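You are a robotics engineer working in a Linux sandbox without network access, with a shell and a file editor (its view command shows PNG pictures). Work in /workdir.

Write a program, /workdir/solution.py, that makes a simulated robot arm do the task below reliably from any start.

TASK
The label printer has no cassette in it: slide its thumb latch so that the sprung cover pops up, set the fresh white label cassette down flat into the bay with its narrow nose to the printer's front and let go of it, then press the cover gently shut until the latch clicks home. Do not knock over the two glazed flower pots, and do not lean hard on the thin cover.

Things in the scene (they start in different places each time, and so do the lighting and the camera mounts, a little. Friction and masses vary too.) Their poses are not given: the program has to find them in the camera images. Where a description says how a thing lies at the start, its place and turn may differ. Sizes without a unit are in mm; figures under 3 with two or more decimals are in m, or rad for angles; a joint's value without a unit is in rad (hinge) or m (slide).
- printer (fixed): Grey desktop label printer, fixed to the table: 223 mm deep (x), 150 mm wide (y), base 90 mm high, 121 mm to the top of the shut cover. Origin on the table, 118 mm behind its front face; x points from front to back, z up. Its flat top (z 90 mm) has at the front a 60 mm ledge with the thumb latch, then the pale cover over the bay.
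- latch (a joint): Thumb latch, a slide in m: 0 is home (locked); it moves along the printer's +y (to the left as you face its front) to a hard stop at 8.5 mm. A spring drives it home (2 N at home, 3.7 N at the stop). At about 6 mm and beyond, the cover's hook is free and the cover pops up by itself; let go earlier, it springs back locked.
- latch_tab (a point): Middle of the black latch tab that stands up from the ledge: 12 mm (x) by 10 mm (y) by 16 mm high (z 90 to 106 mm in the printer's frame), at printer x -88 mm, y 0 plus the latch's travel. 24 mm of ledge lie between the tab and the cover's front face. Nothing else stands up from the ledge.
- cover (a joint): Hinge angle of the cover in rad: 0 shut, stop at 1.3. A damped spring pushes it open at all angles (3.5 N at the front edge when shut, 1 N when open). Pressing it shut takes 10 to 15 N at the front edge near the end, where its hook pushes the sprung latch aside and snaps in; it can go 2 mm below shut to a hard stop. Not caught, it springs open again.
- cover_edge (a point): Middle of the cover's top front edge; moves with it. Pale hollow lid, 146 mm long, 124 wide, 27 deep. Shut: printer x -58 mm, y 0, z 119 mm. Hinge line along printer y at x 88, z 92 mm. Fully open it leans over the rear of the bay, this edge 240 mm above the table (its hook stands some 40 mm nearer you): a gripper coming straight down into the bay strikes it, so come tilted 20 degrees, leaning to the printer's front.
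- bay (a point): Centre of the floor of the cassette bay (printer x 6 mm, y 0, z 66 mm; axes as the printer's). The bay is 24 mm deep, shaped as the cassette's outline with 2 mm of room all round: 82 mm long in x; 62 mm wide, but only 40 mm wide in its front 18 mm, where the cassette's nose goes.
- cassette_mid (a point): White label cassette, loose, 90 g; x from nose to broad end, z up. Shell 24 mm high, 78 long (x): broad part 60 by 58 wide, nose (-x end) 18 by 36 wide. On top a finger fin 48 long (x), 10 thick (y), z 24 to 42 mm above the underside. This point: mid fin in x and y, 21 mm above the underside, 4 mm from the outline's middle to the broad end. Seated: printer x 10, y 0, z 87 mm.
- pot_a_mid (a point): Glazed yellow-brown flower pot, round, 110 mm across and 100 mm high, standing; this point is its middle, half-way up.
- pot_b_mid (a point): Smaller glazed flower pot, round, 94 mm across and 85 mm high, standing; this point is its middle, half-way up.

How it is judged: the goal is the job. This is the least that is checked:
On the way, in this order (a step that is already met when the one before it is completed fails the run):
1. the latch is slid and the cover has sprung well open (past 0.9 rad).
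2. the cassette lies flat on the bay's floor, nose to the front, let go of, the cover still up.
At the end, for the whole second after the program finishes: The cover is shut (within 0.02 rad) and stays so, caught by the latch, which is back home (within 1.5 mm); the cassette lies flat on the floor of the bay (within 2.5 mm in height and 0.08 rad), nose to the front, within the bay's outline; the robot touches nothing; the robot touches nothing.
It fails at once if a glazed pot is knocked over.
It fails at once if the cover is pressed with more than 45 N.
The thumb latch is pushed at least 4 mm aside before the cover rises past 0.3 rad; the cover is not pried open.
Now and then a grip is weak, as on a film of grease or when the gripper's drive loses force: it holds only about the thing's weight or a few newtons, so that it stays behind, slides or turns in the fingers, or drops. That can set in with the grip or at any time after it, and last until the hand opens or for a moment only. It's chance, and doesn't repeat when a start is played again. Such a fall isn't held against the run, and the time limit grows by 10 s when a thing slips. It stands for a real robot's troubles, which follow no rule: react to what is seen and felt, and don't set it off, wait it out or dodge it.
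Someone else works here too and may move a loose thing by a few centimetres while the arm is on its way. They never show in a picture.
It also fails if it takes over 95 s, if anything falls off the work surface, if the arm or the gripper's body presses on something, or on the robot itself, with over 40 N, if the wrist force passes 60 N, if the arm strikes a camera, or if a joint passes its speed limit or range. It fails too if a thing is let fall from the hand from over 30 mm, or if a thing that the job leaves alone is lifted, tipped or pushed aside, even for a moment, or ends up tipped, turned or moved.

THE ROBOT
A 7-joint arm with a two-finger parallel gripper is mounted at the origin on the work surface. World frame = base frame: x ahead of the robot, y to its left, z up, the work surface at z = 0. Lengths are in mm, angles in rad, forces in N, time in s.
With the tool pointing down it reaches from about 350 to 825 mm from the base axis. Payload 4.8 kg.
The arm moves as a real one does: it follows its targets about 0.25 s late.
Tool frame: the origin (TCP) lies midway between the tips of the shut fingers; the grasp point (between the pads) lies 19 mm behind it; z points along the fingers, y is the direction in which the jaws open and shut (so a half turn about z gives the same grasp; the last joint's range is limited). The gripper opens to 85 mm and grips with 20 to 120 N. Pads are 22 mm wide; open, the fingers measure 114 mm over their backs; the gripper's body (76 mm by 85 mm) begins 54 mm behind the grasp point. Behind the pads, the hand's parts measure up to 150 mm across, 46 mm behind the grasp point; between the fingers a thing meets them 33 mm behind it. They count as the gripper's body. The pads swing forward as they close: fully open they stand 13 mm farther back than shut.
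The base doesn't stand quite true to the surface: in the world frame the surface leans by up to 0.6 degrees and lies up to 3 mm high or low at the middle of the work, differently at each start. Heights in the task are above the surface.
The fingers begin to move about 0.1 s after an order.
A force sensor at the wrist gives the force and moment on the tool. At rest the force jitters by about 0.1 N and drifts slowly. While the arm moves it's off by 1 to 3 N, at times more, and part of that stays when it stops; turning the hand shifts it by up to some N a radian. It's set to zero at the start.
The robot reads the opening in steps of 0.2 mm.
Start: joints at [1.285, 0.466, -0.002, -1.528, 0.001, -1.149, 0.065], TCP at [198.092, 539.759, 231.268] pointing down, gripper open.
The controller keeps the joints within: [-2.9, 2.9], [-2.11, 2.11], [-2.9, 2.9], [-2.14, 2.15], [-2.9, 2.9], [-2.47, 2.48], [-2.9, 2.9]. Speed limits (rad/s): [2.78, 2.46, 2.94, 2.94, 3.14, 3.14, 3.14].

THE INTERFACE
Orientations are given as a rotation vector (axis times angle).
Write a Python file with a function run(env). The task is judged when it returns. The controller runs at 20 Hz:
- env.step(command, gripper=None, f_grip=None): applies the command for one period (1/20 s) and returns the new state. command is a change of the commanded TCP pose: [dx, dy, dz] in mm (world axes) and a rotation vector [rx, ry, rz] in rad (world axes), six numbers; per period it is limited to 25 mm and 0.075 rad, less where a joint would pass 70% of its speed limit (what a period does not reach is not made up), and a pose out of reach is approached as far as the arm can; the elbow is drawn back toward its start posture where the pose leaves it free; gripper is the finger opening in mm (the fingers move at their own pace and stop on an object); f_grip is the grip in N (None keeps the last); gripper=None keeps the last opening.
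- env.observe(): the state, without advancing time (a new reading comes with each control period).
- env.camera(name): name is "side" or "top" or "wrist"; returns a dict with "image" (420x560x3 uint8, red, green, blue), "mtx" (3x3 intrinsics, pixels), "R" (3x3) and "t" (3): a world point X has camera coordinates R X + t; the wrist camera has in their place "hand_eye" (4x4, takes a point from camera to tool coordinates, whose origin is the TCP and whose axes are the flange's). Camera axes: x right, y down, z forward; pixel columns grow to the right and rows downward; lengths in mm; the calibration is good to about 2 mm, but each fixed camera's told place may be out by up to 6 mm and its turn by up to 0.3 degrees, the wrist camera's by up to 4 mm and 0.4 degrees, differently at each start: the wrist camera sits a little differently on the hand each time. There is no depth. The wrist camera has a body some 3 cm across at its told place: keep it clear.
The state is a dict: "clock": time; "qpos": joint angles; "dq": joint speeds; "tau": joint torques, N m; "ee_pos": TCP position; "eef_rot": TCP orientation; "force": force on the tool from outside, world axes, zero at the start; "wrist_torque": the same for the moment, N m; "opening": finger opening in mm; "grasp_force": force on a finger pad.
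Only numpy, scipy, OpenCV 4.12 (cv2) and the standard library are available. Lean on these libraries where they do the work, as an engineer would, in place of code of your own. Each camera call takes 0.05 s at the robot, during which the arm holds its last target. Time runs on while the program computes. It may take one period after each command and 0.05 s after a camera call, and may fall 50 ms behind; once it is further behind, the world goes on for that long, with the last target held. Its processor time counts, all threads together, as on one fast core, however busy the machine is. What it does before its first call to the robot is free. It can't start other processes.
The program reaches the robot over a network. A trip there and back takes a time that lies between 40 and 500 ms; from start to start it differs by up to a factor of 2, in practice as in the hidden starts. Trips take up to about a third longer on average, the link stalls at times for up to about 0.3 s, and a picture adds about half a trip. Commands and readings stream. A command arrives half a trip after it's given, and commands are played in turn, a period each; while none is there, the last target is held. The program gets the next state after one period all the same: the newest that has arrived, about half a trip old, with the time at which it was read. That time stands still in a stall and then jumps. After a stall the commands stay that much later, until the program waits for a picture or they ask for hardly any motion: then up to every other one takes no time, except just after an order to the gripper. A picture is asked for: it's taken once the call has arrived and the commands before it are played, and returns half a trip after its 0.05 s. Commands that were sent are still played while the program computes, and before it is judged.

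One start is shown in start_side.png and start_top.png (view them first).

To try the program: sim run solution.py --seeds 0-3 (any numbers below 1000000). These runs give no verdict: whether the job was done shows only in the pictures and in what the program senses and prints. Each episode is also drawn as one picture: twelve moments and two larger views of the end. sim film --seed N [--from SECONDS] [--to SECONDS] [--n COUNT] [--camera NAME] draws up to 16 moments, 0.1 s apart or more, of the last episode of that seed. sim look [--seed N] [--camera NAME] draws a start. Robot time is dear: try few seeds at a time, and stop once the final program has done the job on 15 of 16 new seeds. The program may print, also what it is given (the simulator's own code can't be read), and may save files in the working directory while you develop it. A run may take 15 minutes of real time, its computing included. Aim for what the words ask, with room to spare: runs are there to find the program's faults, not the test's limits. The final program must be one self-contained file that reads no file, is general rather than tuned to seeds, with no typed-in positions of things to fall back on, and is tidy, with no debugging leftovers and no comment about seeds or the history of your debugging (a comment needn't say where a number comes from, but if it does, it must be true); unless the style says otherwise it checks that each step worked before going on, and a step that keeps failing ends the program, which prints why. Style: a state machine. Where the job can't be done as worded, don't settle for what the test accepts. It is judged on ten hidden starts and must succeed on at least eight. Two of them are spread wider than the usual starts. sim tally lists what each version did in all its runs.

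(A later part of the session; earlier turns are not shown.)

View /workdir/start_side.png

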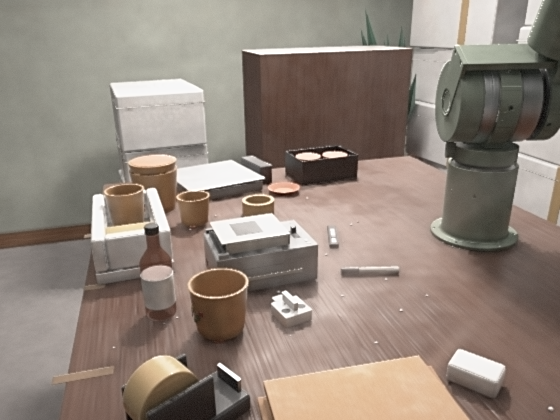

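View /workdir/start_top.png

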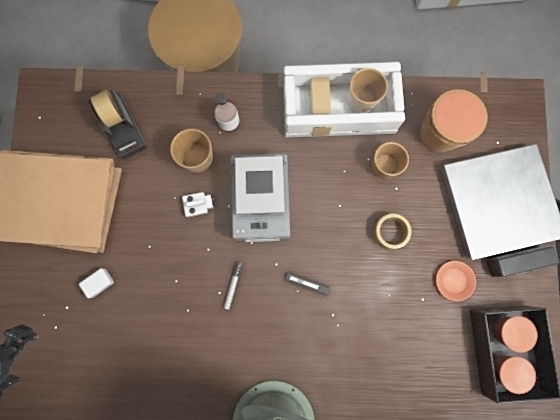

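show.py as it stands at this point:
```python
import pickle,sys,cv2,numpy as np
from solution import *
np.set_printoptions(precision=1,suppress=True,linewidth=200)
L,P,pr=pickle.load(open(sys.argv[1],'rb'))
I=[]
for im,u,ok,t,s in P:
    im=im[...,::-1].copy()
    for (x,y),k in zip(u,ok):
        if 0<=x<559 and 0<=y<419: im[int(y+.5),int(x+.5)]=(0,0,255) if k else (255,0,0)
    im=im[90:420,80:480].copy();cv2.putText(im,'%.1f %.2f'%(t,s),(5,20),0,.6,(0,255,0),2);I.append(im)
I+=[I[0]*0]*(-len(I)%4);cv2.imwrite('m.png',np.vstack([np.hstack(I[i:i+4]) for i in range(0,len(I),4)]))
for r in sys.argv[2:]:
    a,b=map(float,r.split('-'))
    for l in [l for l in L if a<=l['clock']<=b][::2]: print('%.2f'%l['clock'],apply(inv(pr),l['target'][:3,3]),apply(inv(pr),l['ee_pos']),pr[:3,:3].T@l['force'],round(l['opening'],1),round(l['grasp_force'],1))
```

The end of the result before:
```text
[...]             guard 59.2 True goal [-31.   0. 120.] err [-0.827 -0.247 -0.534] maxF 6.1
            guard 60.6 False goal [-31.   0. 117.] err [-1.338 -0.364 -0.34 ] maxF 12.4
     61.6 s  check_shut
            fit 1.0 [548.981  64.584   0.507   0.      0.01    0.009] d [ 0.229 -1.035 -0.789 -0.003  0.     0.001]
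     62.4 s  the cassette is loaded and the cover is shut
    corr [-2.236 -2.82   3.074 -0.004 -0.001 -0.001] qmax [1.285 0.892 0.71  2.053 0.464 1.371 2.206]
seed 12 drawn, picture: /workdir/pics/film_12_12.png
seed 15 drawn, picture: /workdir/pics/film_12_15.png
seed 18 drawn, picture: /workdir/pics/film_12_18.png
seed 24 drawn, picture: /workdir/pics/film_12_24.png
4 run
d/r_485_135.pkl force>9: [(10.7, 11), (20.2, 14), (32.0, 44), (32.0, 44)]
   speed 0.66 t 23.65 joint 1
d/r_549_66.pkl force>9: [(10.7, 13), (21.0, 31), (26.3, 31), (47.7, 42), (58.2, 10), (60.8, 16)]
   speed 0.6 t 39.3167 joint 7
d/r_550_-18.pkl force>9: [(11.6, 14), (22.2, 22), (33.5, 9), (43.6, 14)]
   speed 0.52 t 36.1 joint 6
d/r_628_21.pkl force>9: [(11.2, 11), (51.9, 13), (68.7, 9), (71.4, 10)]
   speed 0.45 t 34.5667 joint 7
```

```bash
cd /workdir; sed -i "s/round(l\['grasp_force'\],1))/round(l['grasp_force'],1),np.array2string(l['qpos'],precision=3),np.array2string(difference(rigid(l['ee_pos'],l['eef_rot'])@UPRIGHT,l['target'])[3:],precision=3))/" show.py; python3 show.py d/r_549_66.pkl 20.3-21.4 46.4-48; python3 show.py d/r_485_135.pkl 21-32.1
```

View /workdir/m.png

```text
20.32 [ -50.2 -433.    24.9] [ -49.8 -432.8   26.3] [3.8 0.8 0.3] 26.1 0.0 [-0.572  0.801 -0.012 -1.544  0.027 -0.791  0.508] [-0.002 -0.001 -0.   ]
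20.43 [ -50.2 -433.    24.9] [ -49.8 -432.7   26.1] [3.7 0.9 0.1] 26.1 0.0 [-0.572  0.801 -0.011 -1.544  0.025 -0.791  0.509] [-0.002 -0.001 -0.   ]
20.52 [ -50.2 -433.    24.9] [ -49.9 -432.7   25.9] [3.9 0.9 0.1] 26.1 0.0 [-0.573  0.801 -0.01  -1.545  0.024 -0.79   0.51 ] [-0.001 -0.001 -0.   ]
20.63 [ -50.2 -433.    26.9] [ -50.  -432.6   25.6] [ 3.7  0.9 -0.1] 17.6 0.0 [-0.574  0.801 -0.008 -1.545  0.023 -0.79   0.511] [-0.001 -0.001 -0.   ]
20.73 [ -50.2 -433.    26.9] [ -50.  -432.7   25.6] [ 4.1  4.2 16.2] 9.4 25.9 [-0.575  0.801 -0.007 -1.546  0.022 -0.79   0.512] [-0.001 -0.001  0.   ]
20.82 [ -50.2 -433.    26.9] [ -49.9 -432.8   25.6] [ 1.8  5.5 21.6] 9.4 26.5 [-0.575  0.801 -0.006 -1.546  0.021 -0.79   0.512] [-0.001 -0.     0.   ]
20.93 [ -50.1 -433.    28.2] [ -49.8 -432.9   25.5] [ 0.6  6.6 27.9] 9.4 27.4 [-0.576  0.801 -0.006 -1.546  0.02  -0.79   0.513] [-0.002 -0.     0.   ]
21.02 [ -50.1 -433.    34.2] [ -49.7 -433.    25.6] [ 1.1  4.6 19.6] 9.4 26.3 [-0.576  0.801 -0.005 -1.546  0.018 -0.79   0.514] [-0.002 -0.     0.   ]
21.12 [ -50.  -432.9   43.2] [ -49.6 -433.1   25.6] [2.7 1.5 5. ] 9.4 24.4 [-0.577  0.801 -0.004 -1.546  0.018 -0.79   0.515] [-0.002 -0.001 -0.   ]
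21.12 [ -49.9 -432.8   51.3] [ -49.6 -433.1   25.6] [2.7 1.5 5. ] 9.4 24.4 [-0.577  0.801 -0.004 -1.546  0.018 -0.79   0.515] [-0.002 -0.001 -0.   ]
21.12 [ -49.9 -432.8   54.7] [ -49.6 -433.1   25.6] [2.7 1.5 5. ] 9.4 24.4 [-0.577  0.801 -0.004 -1.546  0.018 -0.79   0.515] [-0.002 -0.001 -0.   ]
46.42 [ 7.9 -0.  97.8] [ 6.8 -0.5 97.2] [ 1.1  2.  -1.1] 9.2 24.2 [ 0.442  0.52  -0.264 -2.009  0.198 -0.265  0.052] [-0.001  0.002  0.   ]
46.53 [ 7.9 -0.  97.8] [ 6.9 -0.4 97.2] [ 1.1  2.1 -1. ] 9.2 24.2 [ 0.442  0.52  -0.263 -2.009  0.199 -0.264  0.052] [-0.001  0.002  0.   ]
46.62 [ 7.9 -0.  97.6] [ 6.9 -0.4 97.2] [ 1.2  2.  -1.1] 9.2 24.2 [ 0.442  0.52  -0.263 -2.009  0.199 -0.264  0.052] [-0.001  0.001  0.   ]
46.71 [ 7.9 -0.  97.3] [ 6.9 -0.4 97.2] [ 1.1  2.  -1.1] 9.2 24.2 [ 0.442  0.52  -0.263 -2.009  0.199 -0.264  0.052] [-0.001  0.001  0.   ]
46.83 [ 7.9 -0.  96.9] [ 7.  -0.4 97.2] [ 1.1  2.  -1.1] 9.2 24.2 [ 0.442  0.52  -0.263 -2.01   0.199 -0.264  0.052] [-0.001  0.001  0.   ]
46.92 [ 7.9 -0.  96.5] [ 7.  -0.4 97.2] [ 1.2  2.  -0.9] 9.2 24.2 [ 0.442  0.52  -0.263 -2.01   0.199 -0.264  0.052] [-0.001  0.001  0.   ]
47.03 [ 7.9 -0.  96.1] [ 7.1 -0.3 97.1] [ 1.2  1.9 -1.1] 9.2 24.2 [ 0.441  0.52  -0.263 -2.01   0.199 -0.263  0.052] [-0.     0.001  0.   ]
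47.05 [ 7.9 -0.  95.7] [ 7.1 -0.3 97.1] [ 1.2  2.  -1.1] 9.2 24.2 [ 0.441  0.52  -0.263 -2.01   0.199 -0.263  0.052] [-0.     0.001  0.   ]
47.21 [ 7.9 -0.  95.7] [ 6.9 -0.4 96.1] [ 1.4  1.8 -1. ] 9.2 24.2 [ 0.441  0.522 -0.262 -2.01   0.199 -0.261  0.052] [-0.001  0.001  0.   ]
47.32 [ 7.  -0.5 96.6] [ 7.  -0.5 95.9] [-14.6   5.8  36.2] 9.2 29.4 [ 0.441  0.522 -0.262 -2.01   0.2   -0.261  0.051] [-0. -0.  0.]
47.66 [ 7.  -0.5 96.6] [ 7.  -0.5 95.9] [-18.3   6.1  37. ] 9.2 29.6 [ 0.441  0.522 -0.262 -2.01   0.2   -0.261  0.051] [-0. -0.  0.]
47.75 [ 7.  -0.5 96.6] [ 7.  -0.5 95.8] [ 1.8  2.1 -1. ] 11.8 0.0 [ 0.441  0.522 -0.262 -2.01   0.2   -0.261  0.051] [-0. -0.  0.]
47.86 [ 7.  -0.5 96.6] [ 7.  -0.5 95.8] [ 1.3  1.6 -0.4] 25.7 0.0 [ 0.441  0.522 -0.262 -2.01   0.2   -0.261  0.051] [-0. -0.  0.]
47.96 [ 6.2 -0.5 98.6] [ 6.8 -0.5 95.7] [ 1.4  1.8 -0.4] 26.1 0.0 [ 0.441  0.522 -0.262 -2.011  0.2   -0.261  0.051] [-0.  0.  0.]
21.01 [ 234.  -315.4   58. ] [ 234.5 -315.    59.6] [-0.2  1.4 -1.4] 9.2 24.1 [-0.53   0.688  0.15  -1.641  0.314 -0.576 -1.055] [-0.001 -0.004  0.   ]
21.11 [ 234.1 -315.4   62.8] [ 234.6 -314.9   59.6] [-0.3  1.2 -1.4] 9.2 24.1 [-0.53   0.688  0.15  -1.641  0.314 -0.576 -1.055] [-0.001 -0.004  0.   ]
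21.21 [ 234.2 -315.5   75.4] [ 234.3 -314.7   59.1] [-0.3  1.4 -1.4] 9.2 24.1 [-0.53   0.689  0.15  -1.641  0.314 -0.577 -1.054] [ 0.    -0.002  0.   ]
21.32 [ 234.4 -315.6   96.8] [ 233.1 -314.8   59. ] [-0.4  1.2 -1.2] 9.2 24.1 [-0.529  0.689  0.149 -1.64   0.313 -0.582 -1.052] [ 0.002  0.001 -0.   ]
21.42 [ 234.6 -315.8  124.3] [ 230.8 -314.2   61. ] [-0.4  1.9 -1.9] 9.2 24.1 [-0.528  0.686  0.147 -1.637  0.311 -0.595 -1.047] [ 0.006  0.009 -0.   ]
21.52 [ 234.9 -316.   153.9] [ 229.8 -313.8   72.1] [-0.5  1.7 -2.9] 9.2 24.1 [-0.525  0.67   0.143 -1.631  0.307 -0.62  -1.036] [ 0.009  0.013 -0.   ]
21.62 [ 235.2 -316.2  182.9] [ 231.3 -314.3   94.3] [ 0.  -0.2 -1.9] 9.2 24.1 [-0.521  0.639  0.137 -1.62   0.301 -0.658 -1.021] [ 0.007  0.01  -0.   ]
21.72 [ 235.4 -316.4  207.9] [ 233.3 -314.9  122.7] [-0.8  0.7 -1. ] 9.2 24.1 [-0.517  0.601  0.132 -1.604  0.293 -0.705 -1.003] [0.005 0.005 0.   ]
21.82 [ 235.6 -316.5  225. ] [ 234.9 -315.4  152.9] [ 0.2  0.6 -0.5] 9.2 24.1 [-0.513  0.562  0.127 -1.583  0.285 -0.757 -0.983] [0.002 0.001 0.   ]
21.92 [ 235.6 -316.5  233.4] [ 236.1 -315.7  181.5] [ 0.3  1.8 -0.8] 9.2 24.1 [-0.511  0.528  0.123 -1.56   0.276 -0.808 -0.964] [ 0.    -0.002  0.   ]
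22.02 [ 235.7 -316.5  235.6] [ 237.  -316.1  205.8] [-0.1  1.6 -0.1] 9.2 24.1 [-0.509  0.502  0.122 -1.537  0.269 -0.852 -0.948] [-0.002 -0.005  0.001]
22.12 [ 235.5 -316.5  235.8] [ 237.5 -316.4  223.1] [-0.2  1.9 -0.5] 9.2 24.1 [-0.508  0.483  0.121 -1.52   0.264 -0.884 -0.936] [-0.003 -0.008  0.001]
22.22 [ 233.6 -315.5  235.8] [ 237.2 -316.4  231.9] [-0.4  1.5 -0.3] 9.2 24.1 [-0.508  0.475  0.121 -1.51   0.261 -0.903 -0.93 ] [-0.002 -0.007  0.003]
22.32 [ 226.3 -311.8  235.9] [ 236.1 -316.1  233.7] [-0.6  1.2 -1.6] 9.2 24.1 [-0.508  0.473  0.12  -1.506  0.259 -0.912 -0.926] [-0.    -0.003  0.01 ]
22.42 [ 211.5 -304.2  236.1] [ 235.2 -316.   233.7] [-0.3  1.4 -1.9] 9.2 24.1 [-0.507  0.473  0.12  -1.506  0.259 -0.914 -0.924] [ 0.001 -0.     0.024]
22.52 [ 189.9 -293.1  236.3] [ 233.9 -315.2  235.2] [ 1.3  0.4 -1.4] 9.2 24.1 [-0.503  0.469  0.116 -1.509  0.259 -0.914 -0.919] [0.    0.001 0.045]
22.62 [ 164.8 -280.3  236.7] [ 225.1 -312.3  234.6] [ 0.7  0.3 -1.7] 9.2 24.1 [-0.492  0.453  0.107 -1.537  0.259 -0.901 -0.91 ] [-0.003  0.004  0.064]
22.70 [ 139.  -267.1  237. ] [ 212.1 -306.2  234.1] [-0.   1.4 -1.9] 9.2 24.1 [-0.476  0.428  0.095 -1.578  0.265 -0.883 -0.897] [-0.003  0.007  0.079]
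22.82 [ 113.3 -253.9  237.3] [ 189.4 -294.   235.7] [ 0.7  1.1 -1.7] 9.2 24.1 [-0.442  0.379  0.072 -1.65   0.274 -0.849 -0.869] [-0.004  0.006  0.082]
22.92 [  87.5 -240.8  237.6] [ 166.6 -281.7  238. ] [ 0.6  1.3 -1.3] 9.2 24.1 [-0.405  0.329  0.05  -1.721  0.279 -0.816 -0.835] [-0.005  0.005  0.085]
23.00 [  61.7 -227.6  237.9] [ 146.3 -270.8  239.6] [ 1.4  1.3 -0.7] 9.2 24.1 [-0.369  0.286  0.03  -1.781  0.28  -0.788 -0.8  ] [-0.006  0.004  0.091]
23.11 [  35.9 -214.4  238.3] [ 119.2 -254.9  241. ] [-0.3  1.8 -0.8] 9.2 24.1 [-0.317  0.229  0.006 -1.859  0.28  -0.753 -0.743] [-0.001  0.001  0.086]
23.22 [  10.3 -201.3  238.6] [  91.5 -239.7  241.5] [-1.2  1.8 -0.4] 9.2 24.1 [-0.259  0.172 -0.016 -1.936  0.267 -0.719 -0.671] [ 0.001 -0.     0.081]
23.32 [ -13.5 -189.1  238.9] [  65.5 -226.6  241.7] [ 0.2  2.  -0.4] 9.2 24.1 [-0.199  0.119 -0.036 -2.005  0.241 -0.69  -0.589] [0.001 0.001 0.078]
23.42 [ -32.  -179.6  239.1] [  39.7 -213.4  242.6] [-0.8  2.6 -1.6] 9.2 24.1 [-0.111  0.068 -0.076 -2.066  0.206 -0.664 -0.494] [-0.     0.     0.071]
23.52 [ -43.  -174.   239.3] [  17.4 -202.5  244.7] [-0.5  1.8 -1.7] 9.2 24.1 [ 0.026  0.033 -0.165 -2.106  0.172 -0.644 -0.402] [-0.    -0.005  0.06 ]
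23.62 [ -47.1 -171.9  239.3] [   0.5 -193.9  245.6] [-0.1  2.  -1.5] 9.2 24.1 [ 0.198  0.021 -0.289 -2.124  0.142 -0.628 -0.315] [ 0.003 -0.008  0.045]
23.72 [ -47.8 -171.6  239.3] [ -13.  -186.4  244.8] [-0.1  1.5 -1.5] 9.2 24.1 [ 0.378  0.023 -0.422 -2.131  0.116 -0.615 -0.236] [ 0.006 -0.008  0.033]
23.82 [ -47.7 -171.   239.3] [ -22.7 -181.   243.8] [-0.7  1.6 -1.3] 9.2 24.1 [ 0.526  0.029 -0.529 -2.135  0.097 -0.606 -0.177] [ 0.007 -0.006  0.03 ]
23.92 [ -47.2 -167.3  239.3] [ -27.8 -177.5  243. ] [-0.3  2.1 -1. ] 9.2 24.1 [ 0.614  0.034 -0.59  -2.137  0.087 -0.601 -0.142] [ 0.007 -0.004  0.036]
24.02 [ -45.9 -157.6  239.4] [ -29.7 -175.9  242.8] [-0.2  1.6 -1.6] 9.2 24.1 [ 0.653  0.037 -0.617 -2.138  0.082 -0.598 -0.122] [ 0.007 -0.004  0.05 ]
24.12 [ -43.6 -141.2  239.5] [ -29.5 -174.8  243. ] [ 0.   1.2 -1.2] 9.2 24.1 [ 0.674  0.039 -0.63  -2.138  0.074 -0.594 -0.098] [ 0.007 -0.005  0.07 ]
24.22 [ -40.7 -120.2  239.6] [ -29.  -171.3  242.8] [-0.2  0.9 -1.2] 9.2 24.1 [ 0.7    0.044 -0.637 -2.139  0.058 -0.59  -0.051] [ 0.008 -0.005  0.091]
24.32 [-37.6 -97.5 239.7] [ -27.8 -162.2  242.7] [-0.1  0.7 -0.9] 9.2 24.1 [ 0.738  0.052 -0.64  -2.139  0.028 -0.584  0.03 ] [ 0.009 -0.003  0.109]
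24.42 [-34.5 -74.7 239.8] [ -27.2 -149.3  241.6] [ 0.2  1.  -1.1] 9.2 24.1 [ 0.787  0.066 -0.64  -2.139 -0.01  -0.579  0.141] [0.01  0.    0.118]
24.51 [-31.3 -51.9 240. ] [ -28.1 -134.7  238.9] [ 0.2  1.6 -1.8] 9.2 24.1 [ 0.837  0.085 -0.637 -2.138 -0.047 -0.577  0.254] [0.009 0.007 0.126]
24.62 [-28.4 -30.9 240.1] [ -25.4 -112.   238.3] [-0.1  1.2 -0.6] 9.2 24.1 [ 0.895  0.117 -0.631 -2.124 -0.082 -0.577  0.387] [0.008 0.008 0.126]
24.72 [-26.2 -14.5 240.2] [-20.  -88.4 239.5] [ 0.6  1.6 -0.3] 9.2 24.1 [ 0.944  0.154 -0.627 -2.1   -0.105 -0.578  0.501] [0.009 0.002 0.119]
24.82 [-24.9  -4.8 240.2] [-16.6 -66.7 239.6] [-0.5  2.5 -1. ] 9.2 24.1 [ 0.986  0.194 -0.623 -2.071 -0.119 -0.59   0.6  ] [0.007 0.003 0.099]
24.92 [-24.3  -1.1 240.2] [-13.7 -47.1 239.2] [ 0.1  2.9 -1.7] 9.2 24.1 [ 1.019  0.233 -0.618 -2.04  -0.125 -0.604  0.679] [0.004 0.003 0.072]
25.01 [-24.3  -0.5 240.2] [-11.5 -32.7 238.7] [ 0.5  2.5 -1.4] 9.2 24.1 [ 1.04   0.262 -0.615 -2.016 -0.128 -0.615  0.733] [0.001 0.003 0.05 ]
25.12 [-24.3  -0.5 239.6] [ -9.9 -21.7 238.2] [ 0.2  2.5 -1.5] 9.2 24.1 [ 1.054  0.286 -0.612 -1.996 -0.128 -0.624  0.772] [-0.001  0.003  0.031]
25.22 [-24.3  -0.5 235.2] [ -9.2 -16.1 238.5] [ 0.   2.  -1.8] 9.2 24.1 [ 1.06   0.295 -0.609 -1.986 -0.129 -0.631  0.792] [-0.001  0.002  0.022]
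25.32 [-24.4  -0.4 223.9] [ -8.2 -12.1 239.8] [ 0.6  1.8 -1.2] 9.2 24.1 [ 1.061  0.297 -0.606 -1.98  -0.13  -0.633  0.801] [ 0.002 -0.     0.019]
25.42 [-24.6  -0.3 205.3] [ -8.4 -10.2 239.5] [ 0.5  1.7 -1.4] 9.2 24.1 [ 1.061  0.298 -0.603 -1.979 -0.13  -0.633  0.805] [ 0.003 -0.     0.018]
25.52 [-24.8  -0.2 184.9] [ -5.6  -4.6 237.6] [-0.2  2.1  0.2] 9.2 24.0 [ 1.06   0.306 -0.599 -1.979 -0.13  -0.616  0.806] [ 0.006 -0.009  0.025]
25.61 [-24.9  -0.1 169.7] [ -3.1  -1.  229.2] [1.1 2.6 0.1] 9.2 23.1 [ 1.053  0.324 -0.591 -1.988 -0.127 -0.584  0.806] [ 0.006 -0.015  0.029]
25.72 [-25.   -0.  162.1] [ -4.2  -1.4 210. ] [ 0.5  2.3 -1.6] 9.2 23.1 [ 1.037  0.356 -0.58  -2.012 -0.113 -0.535  0.805] [ 0.005 -0.012  0.026]
25.82 [-25.   -0.  160.1] [ -5.4  -2.8 191. ] [-0.2  1.8 -1.8] 9.2 23.1 [ 1.023  0.389 -0.568 -2.032 -0.101 -0.49   0.801] [-0.    -0.007  0.026]
26.05 [-24.7  -0.  159.9] [ -7.3  -5.7 164.8] [-0.   2.1 -2. ] 9.2 23.1 [ 1.002  0.436 -0.552 -2.059 -0.079 -0.427  0.793] [-0.006  0.001  0.023]
26.16 [-20.4  -0.  158. ] [ -7.6  -6.4 162.4] [ 0.8  1.8 -1.1] 9.2 23.1 [ 0.998  0.438 -0.55  -2.064 -0.075 -0.418  0.791] [-0.001  0.007  0.021]
26.25 [-10.1  -0.  153.6] [ -7.4  -6.4 161.9] [ 0.3  1.6 -1.1] 9.2 23.1 [ 0.997  0.438 -0.55  -2.066 -0.073 -0.413  0.791] [0.004 0.022 0.02 ]
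26.36 [  1.4  -0.  148.5] [ -4.9  -5.3 162.1] [-0.5  1.9 -1. ] 9.2 23.1 [ 0.993  0.439 -0.549 -2.067 -0.072 -0.402  0.789] [0.012 0.035 0.02 ]
26.44 [  9.   -0.  145.3] [ -0.1  -4.6 161.1] [ 0.2  2.3 -1.1] 9.2 23.1 [ 0.987  0.446 -0.549 -2.067 -0.072 -0.385  0.788] [0.016 0.037 0.02 ]
26.56 [ 10.7  -0.  144.5] [  9.   -5.8 155.3] [ 1.   2.  -1.3] 9.2 23.1 [ 0.974  0.47  -0.549 -2.067 -0.072 -0.352  0.786] [0.012 0.026 0.017]
26.66 [ 10.7  -0.  144.5] [ 15.9  -8.8 147.5] [ 0.8  2.1 -0.8] 9.2 23.1 [ 0.963  0.497 -0.549 -2.067 -0.072 -0.326  0.785] [0.002 0.019 0.015]
26.76 [ 10.7  -0.  144.5] [ 19.8 -11.2 141.4] [ 0.9  2.  -2.2] 9.2 23.1 [ 0.956  0.517 -0.549 -2.067 -0.072 -0.308  0.784] [-0.007  0.017  0.014]
26.85 [ 10.7  -0.  144.5] [ 21.8 -11.4 139.7] [ 0.3  1.7 -1.7] 9.2 23.1 [ 0.954  0.524 -0.549 -2.067 -0.072 -0.3    0.783] [-0.008  0.014  0.015]
26.96 [ 10.7  -0.  144.5] [ 22.9 -10.3 140.2] [ 0.4  1.9 -1.5] 9.2 23.1 [ 0.954  0.524 -0.549 -2.067 -0.072 -0.296  0.783] [-0.006  0.01   0.016]
27.05 [ 10.7  -0.  144.5] [ 23.8  -9.3 141.2] [ 0.7  1.9 -1.2] 9.2 23.1 [ 0.954  0.523 -0.549 -2.066 -0.072 -0.294  0.782] [-0.004  0.008  0.018]
27.15 [ 10.7  -0.  144.5] [ 25.3  -7.4 142.9] [ 0.6  2.1 -1.1] 9.2 23.1 [ 0.954  0.521 -0.549 -2.064 -0.072 -0.293  0.781] [-0.002  0.004  0.019]
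27.25 [ 10.7  -0.  144.5] [ 26.2  -6.3 144. ] [ 0.5  2.  -1.5] 9.2 23.1 [ 0.954  0.519 -0.549 -2.062 -0.072 -0.293  0.781] [0.    0.001 0.02 ]
27.36 [ 10.7  -0.  144.5] [ 26.7  -6.6 144.4] [ 0.6  2.1 -1.6] 9.2 23.1 [ 0.954  0.519 -0.55  -2.062 -0.072 -0.293  0.78 ] [-0.     0.001  0.02 ]
27.45 [ 10.7  -0.  144.5] [ 27.1  -7.2 144.8] [ 0.4  1.9 -1.4] 9.2 23.1 [ 0.954  0.519 -0.551 -2.062 -0.072 -0.293  0.78 ] [-0.001 -0.     0.019]
27.56 [ 10.7  -0.  144.5] [ 27.4  -7.4 145. ] [ 0.4  1.9 -1.5] 9.2 23.1 [ 0.954  0.519 -0.552 -2.061 -0.072 -0.293  0.779] [-0.001 -0.001  0.019]
27.66 [ 10.7  -0.  144.5] [ 27.7  -7.4 145.2] [ 0.3  2.  -1.5] 9.2 23.1 [ 0.954  0.519 -0.552 -2.061 -0.072 -0.293  0.778] [-0.001 -0.001  0.02 ]
27.76 [ 10.7  -0.  144.5] [ 27.8  -7.5 145.4] [ 0.2  1.9 -1.4] 9.2 23.1 [ 0.954  0.519 -0.552 -2.061 -0.072 -0.293  0.778] [-0.001 -0.001  0.02 ]
27.85 [ 10.7  -0.  144.5] [ 27.9  -7.6 145.4] [ 0.3  2.2 -1.5] 9.2 23.1 [ 0.954  0.519 -0.553 -2.061 -0.071 -0.293  0.778] [-0.001 -0.001  0.019]
27.95 [ 10.7  -0.  144.5] [ 27.9  -8.2 145.7] [ 0.3  1.7 -1.5] 9.2 23.1 [ 0.954  0.519 -0.555 -2.061 -0.068 -0.293  0.778] [ 0.    -0.002  0.016]
28.06 [ 10.7  -0.  144.5] [ 27.2  -7.  146.5] [ 0.6  1.5 -1.4] 9.2 23.1 [ 0.962  0.519 -0.559 -2.061 -0.066 -0.293  0.783] [ 0.002 -0.004  0.014]
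28.16 [ 10.7  -0.  144.5] [ 25.7  -4.8 146.9] [ 0.4  2.  -1.2] 9.2 23.1 [ 0.971  0.52  -0.563 -2.061 -0.065 -0.293  0.788] [ 0.003 -0.005  0.014]
28.25 [ 10.7  -0.  144.5] [ 24.4  -3.1 146.7] [ 0.3  1.9 -1.2] 9.2 23.1 [ 0.979  0.522 -0.566 -2.061 -0.063 -0.293  0.792] [ 0.004 -0.006  0.014]
28.35 [ 10.7  -0.  144.5] [ 23.2  -2.  146.1] [ 0.5  1.7 -1.2] 9.2 23.1 [ 0.985  0.525 -0.568 -2.061 -0.062 -0.293  0.795] [ 0.003 -0.005  0.014]
28.46 [ 10.7  -0.  144.5] [ 22.7  -1.6 145.7] [ 0.5  1.8 -1.3] 9.2 23.1 [ 0.988  0.527 -0.57  -2.061 -0.062 -0.293  0.797] [ 0.002 -0.005  0.014]
28.56 [ 10.7  -0.  144.5] [ 22.5  -1.5 145.6] [ 0.5  1.9 -1.2] 9.2 23.1 [ 0.989  0.527 -0.57  -2.061 -0.061 -0.293  0.798] [ 0.002 -0.005  0.013]
28.65 [ 10.7  -0.  144.5] [ 22.2  -2.  145.5] [ 0.5  2.  -1.3] 9.2 23.1 [ 0.989  0.527 -0.57  -2.061 -0.061 -0.295  0.798] [ 0.001 -0.004  0.012]
28.75 [ 10.7  -0.  144.5] [ 22.1  -2.2 145.5] [ 0.6  1.9 -1.2] 9.2 23.1 [ 0.989  0.527 -0.571 -2.061 -0.061 -0.295  0.798] [ 0.001 -0.003  0.012]
28.85 [ 10.7  -0.  144.5] [ 21.2  -3.  145. ] [ 0.6  2.  -1. ] 9.2 23.1 [ 0.99   0.527 -0.571 -2.062 -0.061 -0.296  0.799] [ 0.001 -0.002  0.011]
28.95 [ 10.7  -0.  144.5] [ 19.8  -3.7 144.5] [ 0.4  1.9 -1.4] 9.2 23.1 [ 0.992  0.527 -0.572 -2.064 -0.06  -0.296  0.801] [ 0.    -0.     0.009]
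29.05 [ 10.7  -0.  144.5] [ 18.6  -3.6 144.5] [ 0.3  1.9 -1. ] 9.2 23.1 [ 0.997  0.527 -0.575 -2.066 -0.059 -0.297  0.803] [0.    0.    0.009]
29.48 [ 10.7  -0.  144.3] [ 17.4  -3.7 143.9] [ 0.1  2.1 -1.3] 9.2 23.1 [ 1.001  0.529 -0.577 -2.066 -0.058 -0.298  0.806] [-0.001  0.001  0.008]
29.58 [ 10.7  -0.  143. ] [ 17.3  -3.8 143.9] [ 0.2  2.1 -1.4] 9.2 23.1 [ 1.001  0.529 -0.577 -2.067 -0.058 -0.298  0.806] [-0.001  0.002  0.007]
29.68 [ 10.7  -0.  141.1] [ 17.3  -3.8 143.8] [ 0.3  2.  -1.4] 9.2 23.1 [ 1.001  0.529 -0.577 -2.067 -0.058 -0.298  0.806] [-0.001  0.002  0.007]
29.78 [ 10.7  -0.1 139.2] [ 17.   -4.1 143.5] [ 0.5  2.  -1.3] 9.2 23.1 [ 1.001  0.529 -0.577 -2.067 -0.058 -0.298  0.806] [-0.001  0.002  0.007]
29.88 [ 10.7  -0.1 137.2] [ 16.3  -5.  142.3] [ 0.3  1.9 -1.2] 9.2 23.1 [ 1.001  0.531 -0.577 -2.068 -0.057 -0.298  0.806] [-0.003  0.004  0.006]
29.98 [ 10.7  -0.1 135.3] [ 16.5  -4.9 140.9] [ 0.7  1.9 -1.3] 9.2 23.1 [ 1.001  0.535 -0.577 -2.07  -0.055 -0.292  0.806] [-0.003  0.003  0.006]
30.07 [ 10.7  -0.1 133.3] [ 16.7  -4.6 139.5] [ 0.6  1.9 -1.4] 9.2 23.1 [ 1.001  0.539 -0.576 -2.071 -0.053 -0.287  0.806] [-0.003  0.002  0.006]
30.18 [ 10.7  -0.1 132.4] [ 16.6  -3.9 137. ] [ 0.   2.4 -1.6] 9.2 23.1 [ 0.998  0.543 -0.573 -2.072 -0.051 -0.28   0.805] [-0.002  0.002  0.007]
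30.28 [ 10.8  -0.1 130.4] [ 16.8  -3.7 134.7] [ 0.2  1.9 -1.9] 9.2 23.1 [ 0.995  0.547 -0.569 -2.074 -0.049 -0.274  0.803] [-0.002  0.002  0.008]
30.38 [ 10.8  -0.1 128.5] [ 17.   -4.  133.2] [ 0.2  1.6 -1.4] 9.2 23.1 [ 0.992  0.55  -0.568 -2.075 -0.047 -0.27   0.802] [-0.002  0.002  0.007]
30.48 [ 10.8  -0.1 126.5] [ 17.3  -4.  131.9] [ 0.   1.9 -1.4] 9.2 23.1 [ 0.99   0.553 -0.567 -2.076 -0.045 -0.265  0.8  ] [-0.001  0.002  0.007]
30.58 [ 10.8  -0.1 124.6] [ 17.5  -3.8 130.5] [ 0.3  1.6 -1.4] 9.2 23.1 [ 0.988  0.556 -0.565 -2.077 -0.042 -0.261  0.799] [-0.001  0.001  0.007]
30.68 [ 10.8  -0.1 122.6] [ 17.5  -3.7 128.7] [ 0.4  2.1 -1.3] 9.2 23.1 [ 0.987  0.559 -0.563 -2.078 -0.04  -0.256  0.797] [-0.     0.001  0.007]
30.78 [ 10.8  -0.1 120.7] [ 17.4  -3.7 126.6] [ 0.2  2.  -1.4] 9.2 23.1 [ 0.985  0.563 -0.562 -2.079 -0.037 -0.251  0.796] [-0.001  0.001  0.007]
30.88 [ 10.8  -0.1 119.5] [ 17.4  -3.8 124.5] [ 0.4  2.1 -1.6] 9.2 23.1 [ 0.983  0.568 -0.56  -2.08  -0.034 -0.245  0.794] [-0.001  0.002  0.007]
30.98 [ 10.8  -0.1 119.2] [ 17.4  -3.9 122.7] [ 0.2  2.  -1.6] 9.2 23.1 [ 0.982  0.572 -0.559 -2.081 -0.031 -0.241  0.792] [-0.001  0.002  0.007]
31.08 [ 10.8  -0.1 119.2] [ 17.4  -3.9 120.7] [-0.2  1.9  0.1] 9.2 23.1 [ 0.98   0.576 -0.557 -2.083 -0.028 -0.236  0.791] [-0.001  0.002  0.007]
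31.18 [ 10.8  -0.1 119.2] [ 17.5  -3.8 119.6] [-0.   2.6  2.2] 9.2 24.3 [ 0.98   0.579 -0.557 -2.083 -0.026 -0.233  0.789] [-0.001  0.002  0.008]
31.28 [ 10.8  -0.1 119.2] [ 17.6  -3.8 119.1] [0.  2.1 2.2] 9.2 24.7 [ 0.979  0.58  -0.557 -2.083 -0.024 -0.231  0.787] [-0.001  0.001  0.008]
31.38 [ 10.8  -0.1 119.2] [ 17.5  -3.7 118.9] [0.3 1.2 2.1] 9.2 24.9 [ 0.979  0.58  -0.557 -2.083 -0.022 -0.231  0.786] [-0.001  0.001  0.008]
31.42 [ 10.8  -0.1 118.3] [ 17.5  -3.7 118.9] [0.6 1.  2.1] 9.2 24.8 [ 0.979  0.58  -0.557 -2.083 -0.022 -0.231  0.786] [-0.001  0.001  0.008]
31.57 [ 10.8  -0.1 118.3] [ 17.3  -3.6 118.8] [1.  0.5 2.2] 9.2 24.9 [ 0.979  0.58  -0.557 -2.083 -0.019 -0.231  0.784] [-0.     0.001  0.008]
31.68 [ 10.8  -0.1 116.2] [ 17.2  -3.7 118.5] [0.2 0.8 2.4] 9.2 25.2 [ 0.979  0.581 -0.557 -2.083 -0.018 -0.23   0.782] [-0.     0.002  0.008]
31.78 [ 10.8  -0.1 113.8] [ 17.2  -3.7 118. ] [0.3 1.  2.4] 9.2 25.7 [ 0.979  0.582 -0.557 -2.083 -0.016 -0.229  0.781] [-0.     0.002  0.008]
31.88 [ 10.8  -0.1 111.4] [ 17.2  -3.7 117.4] [-0.2  0.5  2.7] 9.2 26.4 [ 0.979  0.584 -0.557 -2.083 -0.015 -0.228  0.78 ] [-0.001  0.002  0.008]
31.98 [ 10.8  -0.1 109. ] [ 17.5  -3.4 116.8] [-1.9 -3.1 14.3] 9.4 34.3 [ 0.979  0.586 -0.557 -2.083 -0.012 -0.225  0.778] [-0.001  0.001  0.008]
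32.03 [ 18.   -3.3 117.1] [ 18.   -3.3 116.4] [-14.3  -5.3  40.5] 9.4 42.5 [ 0.979  0.588 -0.557 -2.083 -0.011 -0.223  0.778] [0. 0. 0.]
```

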